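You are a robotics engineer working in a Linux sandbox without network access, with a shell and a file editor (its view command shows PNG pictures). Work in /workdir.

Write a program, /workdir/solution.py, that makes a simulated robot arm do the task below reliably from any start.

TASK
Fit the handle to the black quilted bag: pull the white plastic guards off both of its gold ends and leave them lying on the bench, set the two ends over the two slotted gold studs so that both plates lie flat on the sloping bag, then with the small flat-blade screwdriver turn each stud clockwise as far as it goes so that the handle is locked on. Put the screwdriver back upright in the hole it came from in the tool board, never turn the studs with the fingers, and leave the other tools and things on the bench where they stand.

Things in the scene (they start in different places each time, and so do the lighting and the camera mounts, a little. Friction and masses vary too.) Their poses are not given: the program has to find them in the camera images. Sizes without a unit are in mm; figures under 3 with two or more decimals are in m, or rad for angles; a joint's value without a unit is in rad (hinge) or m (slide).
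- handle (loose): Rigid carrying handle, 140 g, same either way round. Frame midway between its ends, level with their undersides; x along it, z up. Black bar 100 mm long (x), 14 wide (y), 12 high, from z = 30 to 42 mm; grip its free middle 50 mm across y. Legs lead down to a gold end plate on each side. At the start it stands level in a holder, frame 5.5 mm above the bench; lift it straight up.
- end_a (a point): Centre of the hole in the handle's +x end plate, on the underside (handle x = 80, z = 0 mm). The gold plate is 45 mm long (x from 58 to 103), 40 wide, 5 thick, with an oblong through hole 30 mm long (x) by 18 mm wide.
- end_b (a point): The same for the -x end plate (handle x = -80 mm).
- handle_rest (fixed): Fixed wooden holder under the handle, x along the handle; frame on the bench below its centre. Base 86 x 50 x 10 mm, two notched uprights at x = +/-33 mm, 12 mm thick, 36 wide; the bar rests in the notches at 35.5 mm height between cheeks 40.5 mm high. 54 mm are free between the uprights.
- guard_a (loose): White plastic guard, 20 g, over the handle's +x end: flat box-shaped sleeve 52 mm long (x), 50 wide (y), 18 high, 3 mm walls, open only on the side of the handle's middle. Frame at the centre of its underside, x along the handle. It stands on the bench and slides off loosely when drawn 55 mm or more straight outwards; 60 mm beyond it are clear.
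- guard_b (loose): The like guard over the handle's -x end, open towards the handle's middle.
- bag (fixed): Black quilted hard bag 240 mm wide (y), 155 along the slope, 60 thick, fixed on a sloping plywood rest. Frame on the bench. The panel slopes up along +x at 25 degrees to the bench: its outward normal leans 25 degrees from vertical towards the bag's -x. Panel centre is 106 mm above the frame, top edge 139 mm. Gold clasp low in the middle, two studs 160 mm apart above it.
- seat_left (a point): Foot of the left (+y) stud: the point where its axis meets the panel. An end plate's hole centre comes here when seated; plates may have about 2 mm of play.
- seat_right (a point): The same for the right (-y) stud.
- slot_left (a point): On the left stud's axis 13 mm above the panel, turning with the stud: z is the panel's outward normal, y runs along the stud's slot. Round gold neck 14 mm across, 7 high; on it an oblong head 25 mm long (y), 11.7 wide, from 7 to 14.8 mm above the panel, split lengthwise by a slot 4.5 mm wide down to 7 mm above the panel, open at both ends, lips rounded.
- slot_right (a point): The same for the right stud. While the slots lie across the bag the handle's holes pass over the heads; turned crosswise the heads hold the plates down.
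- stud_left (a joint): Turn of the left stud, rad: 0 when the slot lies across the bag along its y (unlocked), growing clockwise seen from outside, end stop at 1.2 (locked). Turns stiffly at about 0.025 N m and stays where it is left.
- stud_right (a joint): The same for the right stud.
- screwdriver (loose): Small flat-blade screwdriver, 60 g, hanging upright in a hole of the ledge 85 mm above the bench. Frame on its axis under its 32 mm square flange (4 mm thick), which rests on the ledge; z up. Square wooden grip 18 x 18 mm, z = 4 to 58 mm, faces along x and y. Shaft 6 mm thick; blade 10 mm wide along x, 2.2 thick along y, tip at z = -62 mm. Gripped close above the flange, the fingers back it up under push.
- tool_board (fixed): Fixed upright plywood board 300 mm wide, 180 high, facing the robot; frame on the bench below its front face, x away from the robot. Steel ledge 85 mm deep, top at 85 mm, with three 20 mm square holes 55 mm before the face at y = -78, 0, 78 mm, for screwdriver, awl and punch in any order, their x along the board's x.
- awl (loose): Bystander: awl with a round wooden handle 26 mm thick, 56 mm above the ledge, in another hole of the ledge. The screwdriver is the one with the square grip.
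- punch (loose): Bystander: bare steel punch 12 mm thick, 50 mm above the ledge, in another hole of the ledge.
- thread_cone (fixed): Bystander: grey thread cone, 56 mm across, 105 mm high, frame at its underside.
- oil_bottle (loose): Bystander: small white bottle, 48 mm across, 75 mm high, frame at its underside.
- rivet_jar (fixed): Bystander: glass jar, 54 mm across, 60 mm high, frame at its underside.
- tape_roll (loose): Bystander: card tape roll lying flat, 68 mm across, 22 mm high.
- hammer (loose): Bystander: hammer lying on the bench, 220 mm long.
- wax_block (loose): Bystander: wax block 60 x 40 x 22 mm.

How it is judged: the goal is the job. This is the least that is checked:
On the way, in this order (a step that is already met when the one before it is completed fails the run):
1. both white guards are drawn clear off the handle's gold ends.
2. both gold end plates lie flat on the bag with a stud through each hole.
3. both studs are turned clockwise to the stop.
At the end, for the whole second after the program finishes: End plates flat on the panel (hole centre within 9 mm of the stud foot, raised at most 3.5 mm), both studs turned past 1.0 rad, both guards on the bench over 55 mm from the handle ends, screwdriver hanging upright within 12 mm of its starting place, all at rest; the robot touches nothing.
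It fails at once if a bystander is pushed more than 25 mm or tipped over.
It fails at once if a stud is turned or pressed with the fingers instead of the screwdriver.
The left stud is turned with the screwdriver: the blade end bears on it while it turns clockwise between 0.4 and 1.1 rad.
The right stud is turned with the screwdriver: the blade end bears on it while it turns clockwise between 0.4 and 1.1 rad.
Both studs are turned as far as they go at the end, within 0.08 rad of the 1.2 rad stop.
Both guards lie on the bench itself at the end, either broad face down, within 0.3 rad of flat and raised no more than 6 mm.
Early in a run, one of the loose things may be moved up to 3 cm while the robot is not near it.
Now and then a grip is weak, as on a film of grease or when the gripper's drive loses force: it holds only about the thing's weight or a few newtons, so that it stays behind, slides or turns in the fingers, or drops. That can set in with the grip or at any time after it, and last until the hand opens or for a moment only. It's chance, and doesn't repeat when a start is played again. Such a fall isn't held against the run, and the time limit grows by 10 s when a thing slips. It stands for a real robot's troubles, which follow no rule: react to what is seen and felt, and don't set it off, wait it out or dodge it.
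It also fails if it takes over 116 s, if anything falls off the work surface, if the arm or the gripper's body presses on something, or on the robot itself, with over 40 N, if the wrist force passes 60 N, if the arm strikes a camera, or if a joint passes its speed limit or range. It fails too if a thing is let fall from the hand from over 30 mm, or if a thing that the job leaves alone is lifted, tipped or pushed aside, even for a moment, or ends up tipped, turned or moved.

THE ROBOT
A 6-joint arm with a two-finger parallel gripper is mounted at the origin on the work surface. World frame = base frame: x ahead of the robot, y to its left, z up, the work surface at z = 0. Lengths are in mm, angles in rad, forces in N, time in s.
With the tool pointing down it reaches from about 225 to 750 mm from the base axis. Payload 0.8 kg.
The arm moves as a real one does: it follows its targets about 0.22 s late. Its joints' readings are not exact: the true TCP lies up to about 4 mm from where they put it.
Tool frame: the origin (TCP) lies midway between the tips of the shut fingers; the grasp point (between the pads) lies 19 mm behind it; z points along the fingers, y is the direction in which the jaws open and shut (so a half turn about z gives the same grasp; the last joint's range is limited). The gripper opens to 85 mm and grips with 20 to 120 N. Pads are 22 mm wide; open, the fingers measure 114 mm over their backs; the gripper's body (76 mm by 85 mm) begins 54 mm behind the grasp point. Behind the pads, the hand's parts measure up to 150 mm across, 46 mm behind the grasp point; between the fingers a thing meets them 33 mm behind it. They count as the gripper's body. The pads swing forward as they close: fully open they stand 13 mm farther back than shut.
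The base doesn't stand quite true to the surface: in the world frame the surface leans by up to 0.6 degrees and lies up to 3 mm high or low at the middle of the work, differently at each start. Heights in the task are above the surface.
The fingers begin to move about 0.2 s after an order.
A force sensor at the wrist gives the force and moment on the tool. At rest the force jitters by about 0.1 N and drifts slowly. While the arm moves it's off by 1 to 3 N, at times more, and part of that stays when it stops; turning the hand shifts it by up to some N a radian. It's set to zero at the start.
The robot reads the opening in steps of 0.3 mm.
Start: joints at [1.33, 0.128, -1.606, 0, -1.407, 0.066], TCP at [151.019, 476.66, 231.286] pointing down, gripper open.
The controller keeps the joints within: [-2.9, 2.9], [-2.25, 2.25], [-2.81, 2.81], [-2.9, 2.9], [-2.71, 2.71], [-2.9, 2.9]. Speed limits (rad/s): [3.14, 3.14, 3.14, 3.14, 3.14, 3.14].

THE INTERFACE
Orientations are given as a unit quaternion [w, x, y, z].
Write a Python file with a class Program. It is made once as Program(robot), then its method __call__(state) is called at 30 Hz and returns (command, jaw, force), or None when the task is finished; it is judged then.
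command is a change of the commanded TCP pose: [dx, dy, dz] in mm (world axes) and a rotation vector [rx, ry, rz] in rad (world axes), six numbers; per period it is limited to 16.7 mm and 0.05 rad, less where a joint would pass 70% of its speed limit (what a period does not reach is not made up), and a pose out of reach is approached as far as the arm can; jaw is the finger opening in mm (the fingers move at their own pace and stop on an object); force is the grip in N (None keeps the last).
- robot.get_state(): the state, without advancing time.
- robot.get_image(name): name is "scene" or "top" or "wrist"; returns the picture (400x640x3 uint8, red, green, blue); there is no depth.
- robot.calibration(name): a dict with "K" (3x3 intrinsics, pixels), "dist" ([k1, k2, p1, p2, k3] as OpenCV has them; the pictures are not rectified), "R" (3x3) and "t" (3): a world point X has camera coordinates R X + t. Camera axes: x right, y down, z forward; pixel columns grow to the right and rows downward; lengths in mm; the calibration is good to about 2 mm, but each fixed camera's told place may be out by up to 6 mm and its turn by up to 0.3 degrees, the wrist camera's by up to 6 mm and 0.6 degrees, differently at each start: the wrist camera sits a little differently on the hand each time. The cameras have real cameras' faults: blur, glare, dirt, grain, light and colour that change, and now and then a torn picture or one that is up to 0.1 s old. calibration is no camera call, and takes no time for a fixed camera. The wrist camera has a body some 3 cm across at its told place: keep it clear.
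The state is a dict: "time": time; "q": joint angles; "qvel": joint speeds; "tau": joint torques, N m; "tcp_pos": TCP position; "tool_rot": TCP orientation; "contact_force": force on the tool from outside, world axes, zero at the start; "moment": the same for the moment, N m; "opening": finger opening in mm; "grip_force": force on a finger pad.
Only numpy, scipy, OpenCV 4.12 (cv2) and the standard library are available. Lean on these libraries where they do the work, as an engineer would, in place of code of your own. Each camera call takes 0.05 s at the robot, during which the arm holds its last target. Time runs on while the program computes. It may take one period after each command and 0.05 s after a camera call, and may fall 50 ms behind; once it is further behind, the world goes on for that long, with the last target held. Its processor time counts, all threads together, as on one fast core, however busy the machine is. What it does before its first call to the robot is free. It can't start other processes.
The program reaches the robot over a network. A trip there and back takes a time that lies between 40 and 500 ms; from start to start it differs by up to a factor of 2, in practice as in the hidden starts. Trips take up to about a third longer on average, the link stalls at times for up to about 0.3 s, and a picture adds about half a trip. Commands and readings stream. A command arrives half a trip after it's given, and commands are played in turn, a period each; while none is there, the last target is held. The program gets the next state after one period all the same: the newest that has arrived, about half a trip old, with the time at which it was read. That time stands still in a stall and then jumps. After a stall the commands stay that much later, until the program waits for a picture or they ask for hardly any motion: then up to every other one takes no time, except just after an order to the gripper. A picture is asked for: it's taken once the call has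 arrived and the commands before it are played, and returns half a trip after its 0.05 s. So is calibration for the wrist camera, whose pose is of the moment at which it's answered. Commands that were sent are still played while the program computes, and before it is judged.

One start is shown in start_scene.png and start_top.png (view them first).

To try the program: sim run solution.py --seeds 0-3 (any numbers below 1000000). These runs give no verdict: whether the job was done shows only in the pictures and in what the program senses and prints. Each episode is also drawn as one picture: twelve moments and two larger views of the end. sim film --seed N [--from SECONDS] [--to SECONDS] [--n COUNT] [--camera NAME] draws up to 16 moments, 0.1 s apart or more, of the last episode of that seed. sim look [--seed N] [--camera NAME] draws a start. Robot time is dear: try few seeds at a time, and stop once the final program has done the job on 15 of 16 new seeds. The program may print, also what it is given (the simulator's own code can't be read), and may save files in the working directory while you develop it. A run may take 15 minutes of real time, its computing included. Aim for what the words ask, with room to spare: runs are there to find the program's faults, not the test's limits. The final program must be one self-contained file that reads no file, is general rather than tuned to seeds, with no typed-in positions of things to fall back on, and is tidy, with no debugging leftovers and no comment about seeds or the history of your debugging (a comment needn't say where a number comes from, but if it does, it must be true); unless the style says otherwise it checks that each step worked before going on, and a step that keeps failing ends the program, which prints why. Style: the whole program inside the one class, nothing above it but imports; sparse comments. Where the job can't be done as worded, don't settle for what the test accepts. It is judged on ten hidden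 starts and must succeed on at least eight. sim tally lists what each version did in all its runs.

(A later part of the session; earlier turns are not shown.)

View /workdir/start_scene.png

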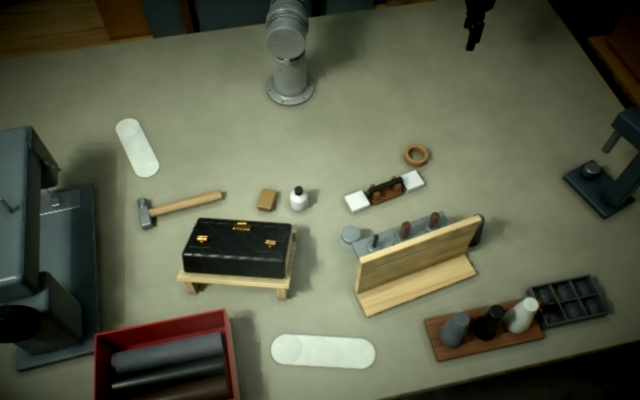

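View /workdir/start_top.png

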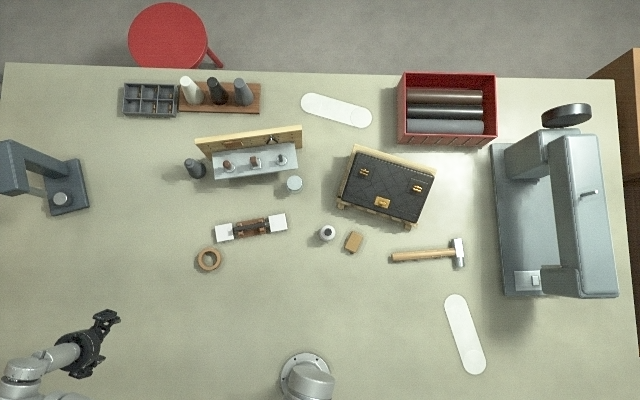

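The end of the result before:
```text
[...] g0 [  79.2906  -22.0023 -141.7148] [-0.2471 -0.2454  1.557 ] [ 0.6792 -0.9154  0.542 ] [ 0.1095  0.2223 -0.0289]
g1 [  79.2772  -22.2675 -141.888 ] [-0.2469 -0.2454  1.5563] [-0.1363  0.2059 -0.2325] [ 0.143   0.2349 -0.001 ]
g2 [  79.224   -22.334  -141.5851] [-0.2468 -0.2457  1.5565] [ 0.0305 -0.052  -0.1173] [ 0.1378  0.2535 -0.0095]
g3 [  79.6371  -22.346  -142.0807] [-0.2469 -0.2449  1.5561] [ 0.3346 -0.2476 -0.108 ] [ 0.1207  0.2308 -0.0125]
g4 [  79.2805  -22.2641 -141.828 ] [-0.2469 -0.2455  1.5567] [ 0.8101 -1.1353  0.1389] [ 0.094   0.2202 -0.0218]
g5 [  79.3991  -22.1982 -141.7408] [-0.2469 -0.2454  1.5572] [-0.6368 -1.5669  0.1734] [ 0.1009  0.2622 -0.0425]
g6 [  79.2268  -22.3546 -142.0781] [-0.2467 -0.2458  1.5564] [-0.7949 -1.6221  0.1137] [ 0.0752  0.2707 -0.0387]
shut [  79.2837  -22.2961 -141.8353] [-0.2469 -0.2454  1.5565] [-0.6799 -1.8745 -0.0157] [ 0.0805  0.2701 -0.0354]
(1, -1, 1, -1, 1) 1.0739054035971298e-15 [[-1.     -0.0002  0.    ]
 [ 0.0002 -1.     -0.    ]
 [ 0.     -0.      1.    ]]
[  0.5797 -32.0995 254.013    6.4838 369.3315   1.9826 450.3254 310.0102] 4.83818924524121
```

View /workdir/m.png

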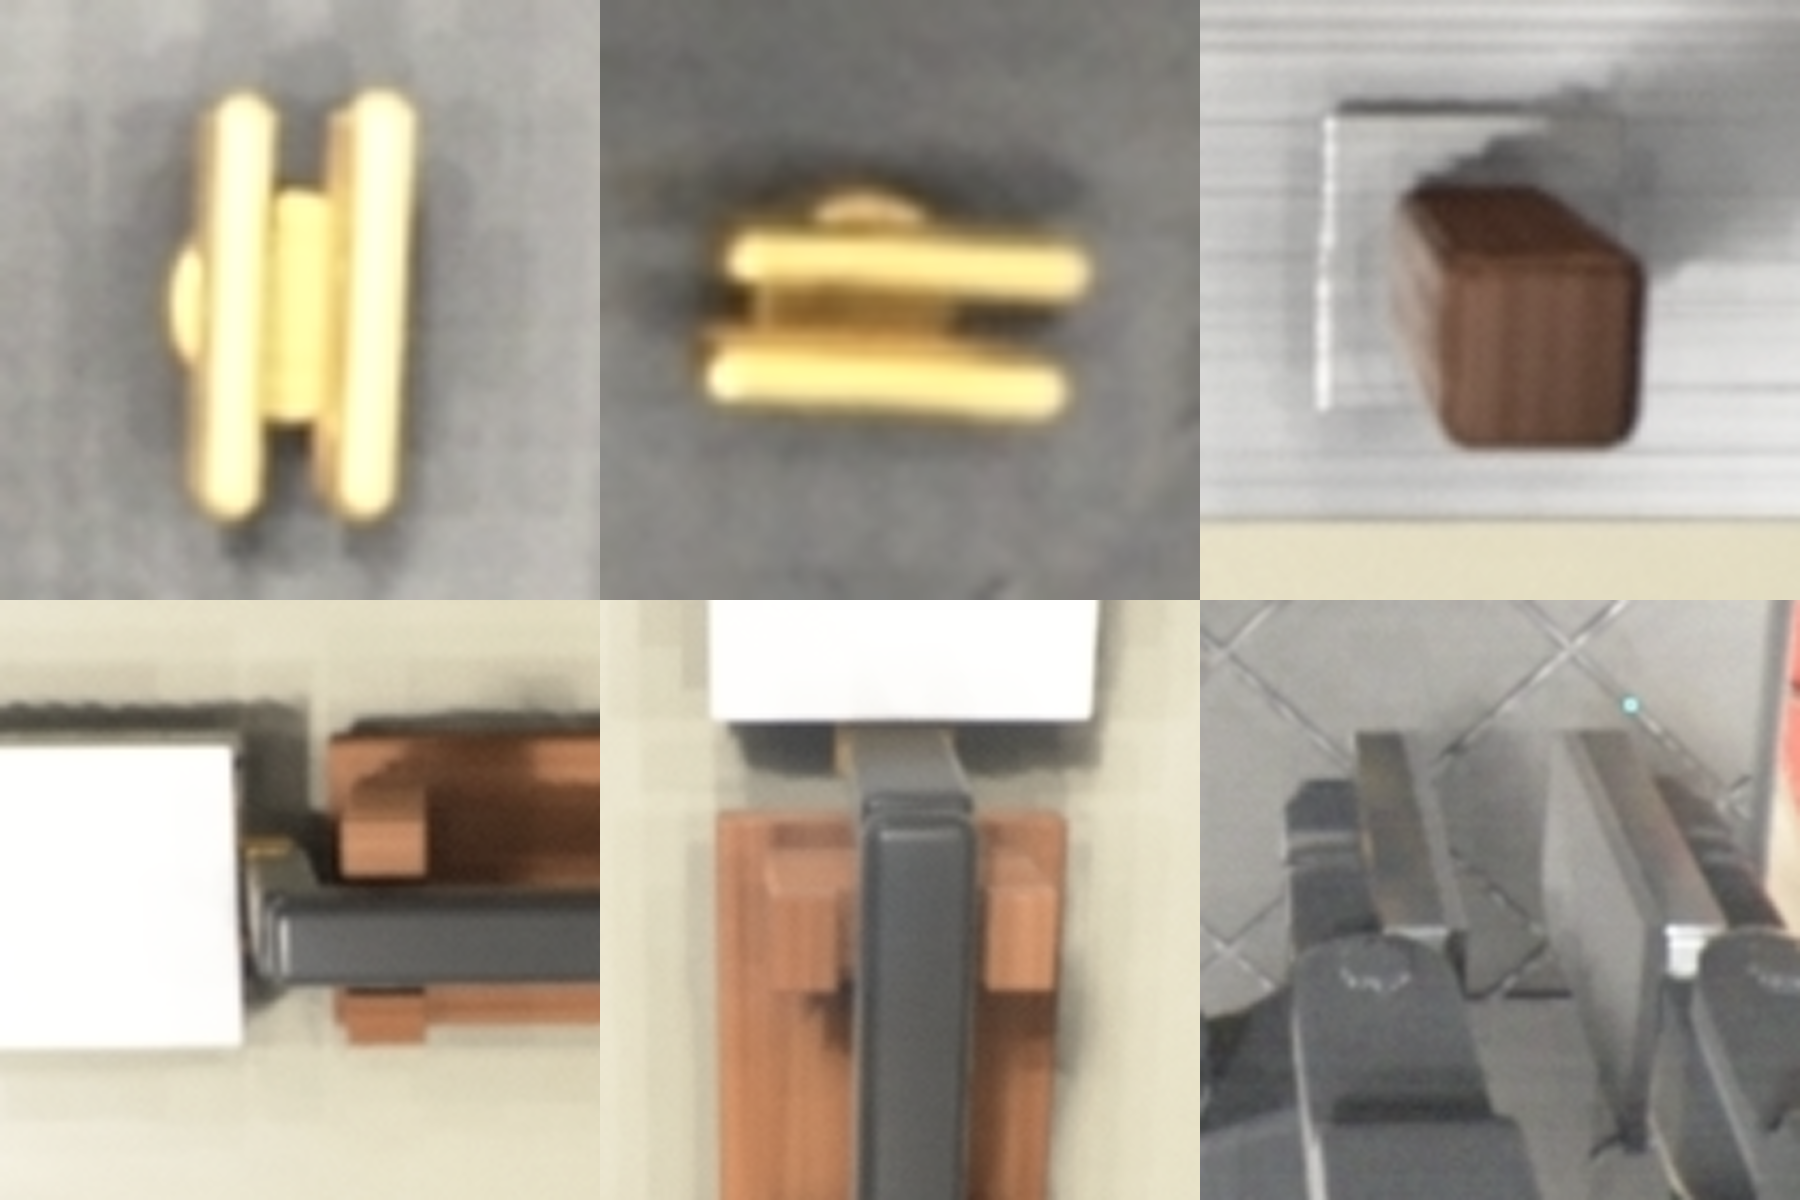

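```bash
cd /workdir; python3 - <<'E'
import pickle,cv2,numpy as np
from scipy.spatial.transform import Rotation as Rot
np.set_printoptions(precision=1,suppress=True,linewidth=150)
sh,log=pickle.load(open('dev/d/p1.pkl','rb'))
S={x['tag']:x for x in sh}
def ortho(t,R,p,w,h,k):
    c=S[t]['c'];u,v=np.meshgrid(np.arange(-w*k,w*k)/k,np.arange(-h*k,h*k)/k)
    P=(np.stack([-v,-u,0*u],-1).reshape(-1,3)@R.T+p)
    uv=cv2.projectPoints(P,cv2.Rodrigues(c['R'])[0],c['t'],c['K'],c['dist'])[0].reshape(*u.shape,2).astype('f')
    im=cv2.remap(np.ascontiguousarray(S[t]['im'][...,::-1]),uv,None,cv2.INTER_CUBIC)
    for a in range(-200,201,20):
        cv2.line(im,((w+a)*k,0),((w+a)*k,8+8*(a==0)),(0,0,255));cv2.line(im,(0,(h+a)*k),(8+8*(a==0),(h+a)*k),(0,0,255))
    return im
Rb=Rot.from_euler('ZY',[np.arctan2(-77,139),-np.radians(25)]).as_matrix();G=np.array([625,-245,118.])
Rz=Rot.from_euler('z',np.arctan2(22,149)).as_matrix()
Rh=Rot.from_euler('z',np.arctan2(17,170)).as_matrix()
cv2.imwrite('m.png',np.vstack([np.hstack([ortho('g0',Rb,G,160,120,3),ortho('g6',Rb,G,160,120,3)]),np.hstack([ortho('b1',Rz,[625,95,85],160,100,3),ortho('b3',Rz,[625,95,180],160,100,3)]),np.hstack([ortho('h2',Rh,[470,229,18],160,50,3),ortho('h2',Rh,[470,229,47.5],160,50,3)])]))
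cv2.imwrite('m2.png',np.hstack([cv2.resize(S['h2']['im'][260:400,200:320,::-1],None,fx=7,fy=7,interpolation=cv2.INTER_CUBIC),cv2.resize(S['h2']['im'][260:400,460:580,::-1],None,fx=7,fy=7,interpolation=cv2.INTER_CUBIC)]))
x=S['h2'];st=x['st'];c=x['c'];T=Rot.from_quat(st['tool_rot'],scalar_first=True).as_matrix()
P=np.array([[x,s*y,z] for s in(-1,1) for x,y,z in [(11,42.5,-13),(11,49,-13),(-11,42.5,-13),(11,42.5,-50),(-11,42.5,-50)]])
uv=cv2.projectPoints(P@T.T+st['tcp_pos'],cv2.Rodrigues(c['R'])[0],c['t'],c['K'],c['dist'])[0][:,0];print(uv)
E
```

View /workdir/m.png

View /workdir/m2.png

```text
[[269.6 263.2]
 [253.3 263.2]
 [271.9 310.3]
 [253.3 321.5]
 [257.4 379.2]
 [482.4 262.9]
 [498.5 262.9]
 [474.9 309.9]
 [534.4 320.9]
 [521.6 378.6]]
```

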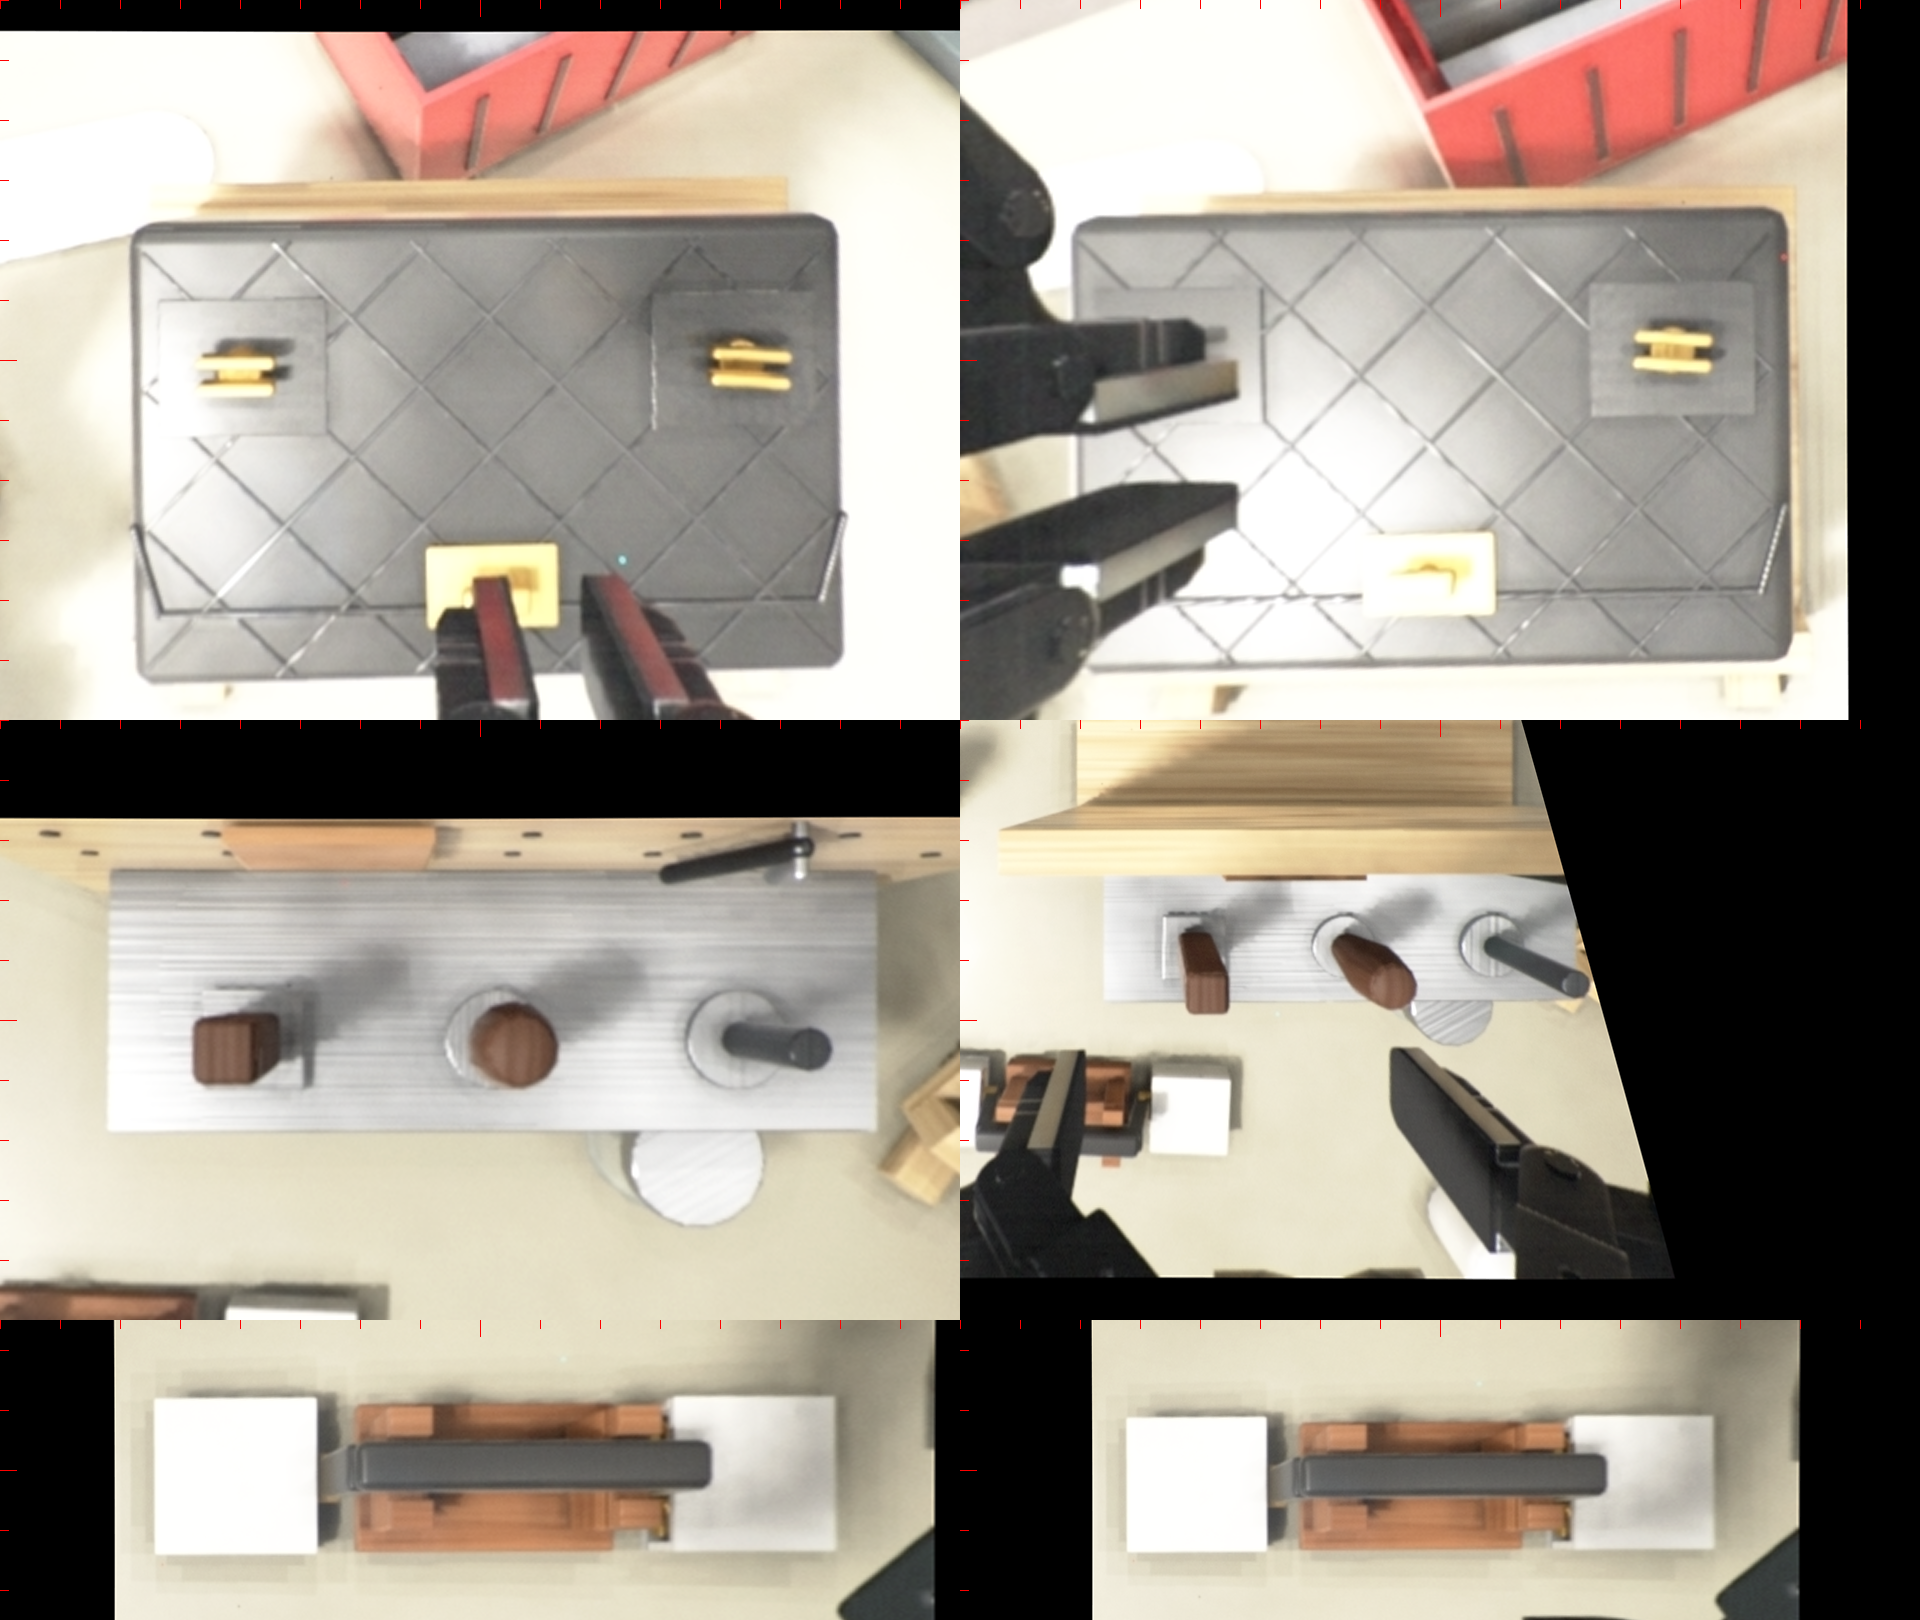

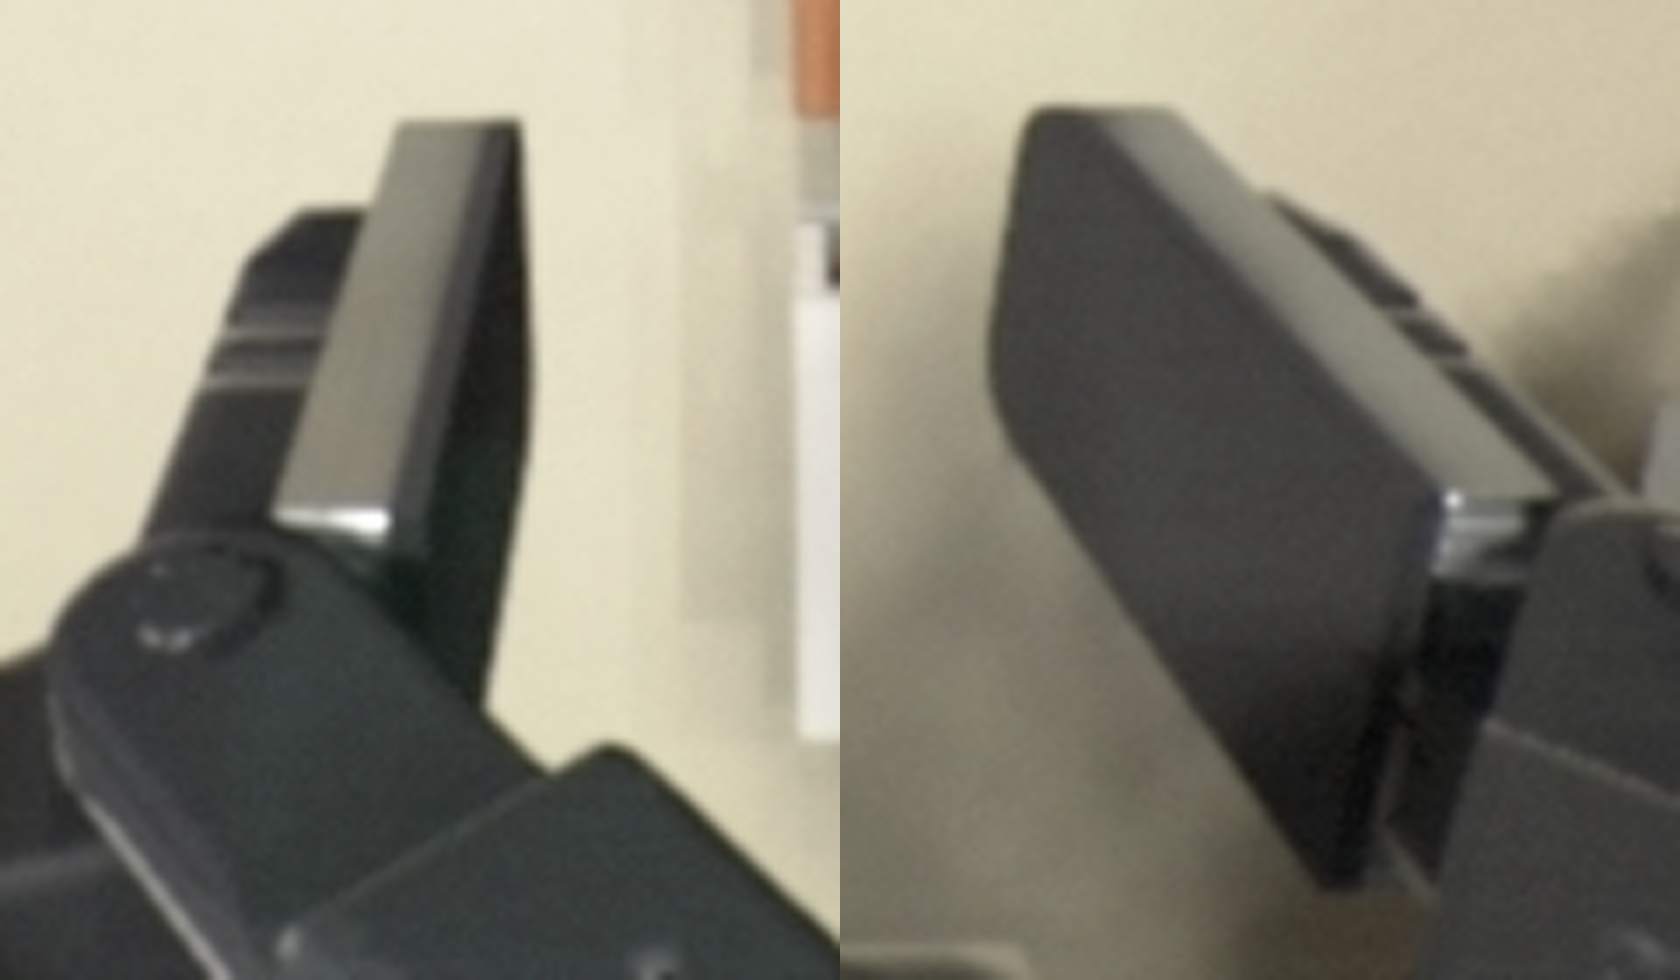

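```bash
cd /workdir; cat > dev/vis.py <<'E'
from types import SimpleNamespace

import cv2
import numpy as np
from scipy.optimize import least_squares
from scipy.spatial.transform import Rotation


class Program:
    # Edge cues: weights of red, green and blue whose sum is higher inside an outline than outside.
    DARK = (-0.33, -0.34, -0.33)
    WHITE = (0.1, 0.3, 0.6)
    GOLD = (0.6, 0.3, -0.9)
    PLAIN = (-0.6, -0.3, 0.9)
    RED = (0.7, -0.9, -0.2)
    SLOPE = np.radians(25)

    # ---- geometry

    @staticmethod
    def frame(x=0.0, y=0.0, z=0.0, yaw=0.0, pitch=0.0, roll=0.0):
        T = np.eye(4)
        T[:3, :3] = Rotation.from_euler("ZYX", [yaw, pitch, roll]).as_matrix()
        T[:3, 3] = x, y, z
        return T

    @staticmethod
    def twist(v):
        T = np.eye(4)
        T[:3, :3] = cv2.Rodrigues(np.array(v[3:6], float))[0]
        T[:3, 3] = v[:3]
        return T

    @staticmethod
    def carry(T, points):
        return points @ T[:3, :3].T + T[:3, 3]

    @classmethod
    def project(cls, M, points):
        p = cls.carry(M, points)
        return p[:, :2] / p[:, 2:]

    @staticmethod
    def slab(x, y, length, width, *heights, radius=0.0):
        """Corners of an upright prism over a rectangle with rounded corners, anticlockwise."""
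        ring = []
        for k, (sx, sy) in enumerate([(1, 1), (-1, 1), (-1, -1), (1, -1)]):
            for a in np.linspace(k, k + 1, 5 if radius else 1) * np.pi / 2:
                ring.append((x + sx * (length / 2 - radius) + radius * np.cos(a),
                             y + sy * (width / 2 - radius) + radius * np.sin(a)))
        return np.array([(*p, z) for z in heights for p in ring])

    def build_models(self):
        """Each model lists convex parts, nearest first; a part without a cue only hides others."""
        slab = self.slab
        self.panel = self.frame(z=119.5, pitch=-self.SLOPE)
        self.bag_model = [(slab(-73, 0, 28, 44, 2), self.GOLD), (slab(0, 80, 12, 25, 13), self.GOLD),
                          (slab(0, -80, 12, 25, 13), self.GOLD), (slab(-32, 0, 155, 240, -3), self.DARK)]
        self.stud_model = [(slab(x, 0, 3.6, 25, 13, radius=1.7), self.GOLD) for x in (-4.05, 4.05)]
        self.guard_model = [(slab(0, 0, 52, 50, 18), self.WHITE)]
        bar = (slab(0, 0, 104, 14, 46), self.DARK)
        self.holder_model = [bar, (slab(84, 0, 52, 50, 18), self.WHITE), (slab(-84, 0, 52, 50, 18), self.WHITE),
                             (slab(0, 0, 86, 50, 10), self.RED)]
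        self.board_model = [(slab(7.5, 0, 15, 300, 180), self.GOLD)]
        self.board_model += [(slab(-55, y, 18, 18, 135), self.DARK) for y in (-78, 0, 78)]
        self.board_model += [(slab(-42.5, 0, 85, 250, 85), self.PLAIN)]

    # ---- vision

    def search(self, views, model, centre, half, yaws, cell, spread=1):
        """Best bench pose of a model of flat parts, by voting on edges in plan views of the pictures."""
        nx, ny = (2 * np.array(half) / cell).astype(int)
        marks = []
        for ring, cue in model:
            for a, b in zip(ring, np.roll(ring, -1, 0)):
                count = int(np.ceil(np.linalg.norm(b - a) / (4 * cell)))
                marks += [(a + (b - a) * (k + 0.5) / count, np.arctan2(a[0] - b[0], b[1] - a[1]), cue)
                          for k in range(count)]
        pad = int(max(np.hypot(*p[:2]) for p, _, _ in marks) / cell) + 2
        corner = np.array(centre[:2]) - half
        x0, y0 = corner - pad * cell
        votes = np.zeros((len(yaws), nx, ny), np.float32)
        for view in views:
            M, own, fields = view.K @ self.extrinsic(view)[:3], np.zeros_like(votes), {}
            for p, angle, cue in marks:
                z = round(p[2] / (2 * cell)) * 2 * cell
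                if (z, cue) not in fields:
                    H = M @ [[0, cell, x0], [cell, 0, y0], [0, 0, z], [0, 0, 1]]
                    plan = cv2.warpPerspective(self.channel(view, cue), H, (ny + 2 * pad, nx + 2 * pad),
                                               flags=cv2.INTER_LINEAR | cv2.WARP_INVERSE_MAP,
                                               borderMode=cv2.BORDER_REPLICATE)
                    gy, gx = (cv2.Sobel(cv2.blur(plan, (2, 2), anchor=(k, k)), -1, 1 - k, k, scale=-1 / 8)
                              for k in (0, 1)) if 0 else (cv2.Sobel(plan, -1, 1 - k, k, scale=-1 / 8) for k in (0, 1))
                    size = cv2.magnitude(gx, gy)
                    size += 1.5 + 2 * np.median(size[::5, ::5])
                    fields[z, cue] = gx / size, gy / size
                gx, gy = fields[z, cue]
                for plane, yaw in zip(own, yaws):
                    c, s = np.cos(yaw), np.sin(yaw)
                    i, j = pad + round((c * p[0] - s * p[1]) / cell), pad + round((s * p[0] + c * p[1]) / cell)
                    cv2.scaleAdd(gx[i:i + nx, j:j + ny], np.cos(angle + yaw), plane, plane)
                    cv2.scaleAdd(gy[i:i + nx, j:j + ny], np.sin(angle + yaw), plane, plane)
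            for total, plane in zip(votes, own):
                total += plane if spread == 1 else 0.8 * cv2.dilate(plane, np.ones((spread, spread))) + 0.2 * plane
        k, i, j = np.unravel_index(votes.argmax(), votes.shape)
        self.votes = votes / len(marks) / len(views)
        return self.frame(*(corner + cell * np.array([i, j])), 0, yaws[k]), votes[k, i, j] / len(marks) / len(views)

    @staticmethod
    def channel(view, cue):
        if cue not in view.channels:
            view.channels[cue] = cv2.transform(view.image, np.array([cue], np.float32))
        return view.channels[cue]

    def extrinsic(self, view, mount=None):
        if view.tool is None:
            return view.E
        return np.linalg.inv(view.tool @ (self.mount if mount is None else mount))

    def make_view(self, picture, cal, tool=None, opening=85):
        K = np.array(cal["K"], float)
        image = cv2.undistort(picture, K, np.array(cal["dist"], float)).astype(np.float32)
        E = np.eye(4)
        E[:3, :3], E[:3, 3] = cal["R"], cal["t"]
        return SimpleNamespace(image=cv2.GaussianBlur(image, (0, 0), 0.8), K=K, E=E, tool=tool, opening=opening, channels={})
E
cat > dev/t1.py <<'E'
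import sys,pickle,time;sys.path.insert(0,'dev')
from vis import *
np.set_printoptions(precision=2,suppress=True,linewidth=150)
P=Program();P.build_models()
sh,log=pickle.load(open('dev/d/p1.pkl','rb'))
def go(V):
    out=[];im=V[0].image.astype('u1').copy()
    for m,yaws in [([(P.carry(P.panel,r),c) for r,c in P.bag_model],np.arange(-60,61,4)),(P.holder_model,np.arange(0,180,4)),(P.board_model,np.arange(-60,61,4))]:
        t=time.process_time();T,s=P.search(V,m,(480,0),(280,500),np.radians(yaws),4,3)
        v=P.votes.max(0);i,j=np.unravel_index(v.argmax(),v.shape);v[max(0,i-8):i+8,max(0,j-8):j+8]=0
        out.append('%s %3.0f s=%.2f/%.2f t=%.2f'%(T[:2,3],np.degrees(np.arctan2(T[1,0],T[0,0])),s,v.max(),time.process_time()-t))
        for r,c in m: cv2.polylines(im,[P.project(V[0].K@V[0].E[:3]@T,r).round().astype(int)],True,(255,0,0))
    print(' | '.join(out));return im[110:310,150:490,::-1]
V=[P.make_view(x['im'],x['c']) for x in sh[:2]]
go(V);go(V[1:])
im=[go([P.make_view(cv2.imread(f'pics/look_{i}.png')[...,::-1].copy(),sh[0]['c'])]) for i in range(9,33)]
cv2.imwrite('m.png',np.vstack([np.hstack(im[i:i+4]) for i in range(0,24,4)]))
E
python3 dev/t1.py
```

View /workdir/m.png

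```text
[ 628. -248.] -28 s=0.61/0.30 t=0.92 | [464. 232.]  96 s=0.47/0.30 t=0.71 | [676. 100.]   8 s=0.50/0.32 t=0.29
[ 620. -244.] -28 s=0.49/0.35 t=0.23 | [456. 236.]  96 s=0.49/0.34 t=0.67 | [672. 104.]   8 s=0.43/0.31 t=0.13
[ 616. -236.] -20 s=0.63/0.28 t=0.31 | [476. 212.]  84 s=0.74/0.32 t=0.47 | [696.  96.]   4 s=0.57/0.36 t=0.12
[ 624. -232.] -24 s=0.83/0.40 t=0.19 | [448. 200.]  96 s=0.77/0.38 t=0.55 | [684.  72.]  -4 s=0.53/0.38 t=0.15
[ 608. -188.] -12 s=0.76/0.41 t=0.14 | [480. 204.]  84 s=0.71/0.38 t=0.17 | [716. 100.]   0 s=0.64/0.44 t=0.16
[ 648. -232.]  -8 s=0.80/0.39 t=0.12 | [460. 220.] 100 s=0.51/0.39 t=0.14 | [672. 148.]  16 s=0.35/0.30 t=0.15
[ 660. -248.] -28 s=0.76/0.34 t=0.13 | [484. 184.]  96 s=0.68/0.37 t=0.13 | [708. 156.]  12 s=0.60/0.39 t=0.14
[ 592. -248.] -28 s=0.64/0.43 t=0.14 | [432. 200.]  80 s=0.47/0.37 t=0.14 | [748. 224.]   0 s=0.24/0.22 t=0.14
[ 604. -200.] -24 s=0.77/0.33 t=0.10 | [448. 184.]  80 s=0.65/0.39 t=0.12 | [704. 168.]  12 s=0.62/0.48 t=0.16
[ 656. -216.] -24 s=0.72/0.39 t=0.14 | [440. 216.]  76 s=0.58/0.31 t=0.15 | [692. 148.]   8 s=0.50/0.40 t=0.15
[ 660. -232.]  -8 s=0.63/0.34 t=0.11 | [484. 208.]  96 s=0.63/0.32 t=0.21 | [716. 164.]   4 s=0.53/0.40 t=0.16
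[ 640. -232.] -28 s=0.77/0.41 t=0.13 | [472. 156.]  84 s=0.69/0.37 t=0.15 | [704. 140.]  12 s=0.59/0.45 t=0.15
[ 620. -252.] -20 s=0.74/0.40 t=0.13 | [444. 144.] 100 s=0.69/0.33 t=0.17 | [696.  92.]   4 s=0.58/0.42 t=0.15
[ 644. -276.] -20 s=0.81/0.38 t=0.14 | [452. 172.]  92 s=0.59/0.33 t=0.16 | [692. 100.]   4 s=0.62/0.44 t=0.15
[ 628. -240.] -28 s=0.69/0.33 t=0.13 | [508. 180.]  92 s=0.68/0.37 t=0.15 | [ 700. -492.]   4 s=0.28/0.28 t=0.15
[ 608. -200.] -28 s=0.73/0.35 t=0.13 | [440. 216.]  92 s=0.71/0.37 t=0.15 | [668. 100.]   4 s=0.62/0.46 t=0.15
[ 620. -220.] -16 s=0.74/0.41 t=0.13 | [464. 180.] 100 s=0.66/0.33 t=0.14 | [708. 148.]   0 s=0.48/0.29 t=0.15
[ 632. -212.] -24 s=0.79/0.42 t=0.13 | [448. 244.]  80 s=0.69/0.44 t=0.15 | [680. 156.]   0 s=0.62/0.42 t=0.20
[ 620. -268.] -12 s=0.81/0.38 t=0.14 | [452. 208.] 100 s=0.67/0.31 t=0.15 | [688.  80.]   4 s=0.48/0.35 t=0.16
[ 644. -232.] -28 s=0.80/0.46 t=0.14 | [488. 212.]  80 s=0.72/0.40 t=0.17 | [696. 128.]   8 s=0.57/0.42 t=0.18
[ 604. -256.] -16 s=0.81/0.40 t=0.14 | [460. 180.]  76 s=0.62/0.38 t=0.16 | [700.  92.]   0 s=0.56/0.35 t=0.16
[ 624. -260.] -20 s=0.66/0.40 t=0.15 | [448. 168.] 100 s=0.63/0.33 t=0.17 | [696.  96.]   8 s=0.41/0.30 t=0.17
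[ 620. -252.] -12 s=0.73/0.39 t=0.14 | [484. 188.]  80 s=0.71/0.38 t=0.15 | [696. 144.]  12 s=0.65/0.48 t=0.15
[ 648. -260.] -20 s=0.70/0.39 t=0.13 | [504. 196.]  80 s=0.74/0.37 t=0.18 | [724. 140.]   0 s=0.55/0.40 t=0.15
[ 628. -224.] -28 s=0.74/0.39 t=0.13 | [420. 168.] 100 s=0.69/0.37 t=0.14 | [668.  96.]   8 s=0.52/0.37 t=0.14
[ 600. -256.] -20 s=0.79/0.40 t=0.14 | [432. 140.]  88 s=0.64/0.42 t=0.15 | [712.  96.]   4 s=0.59/0.38 t=0.16
```

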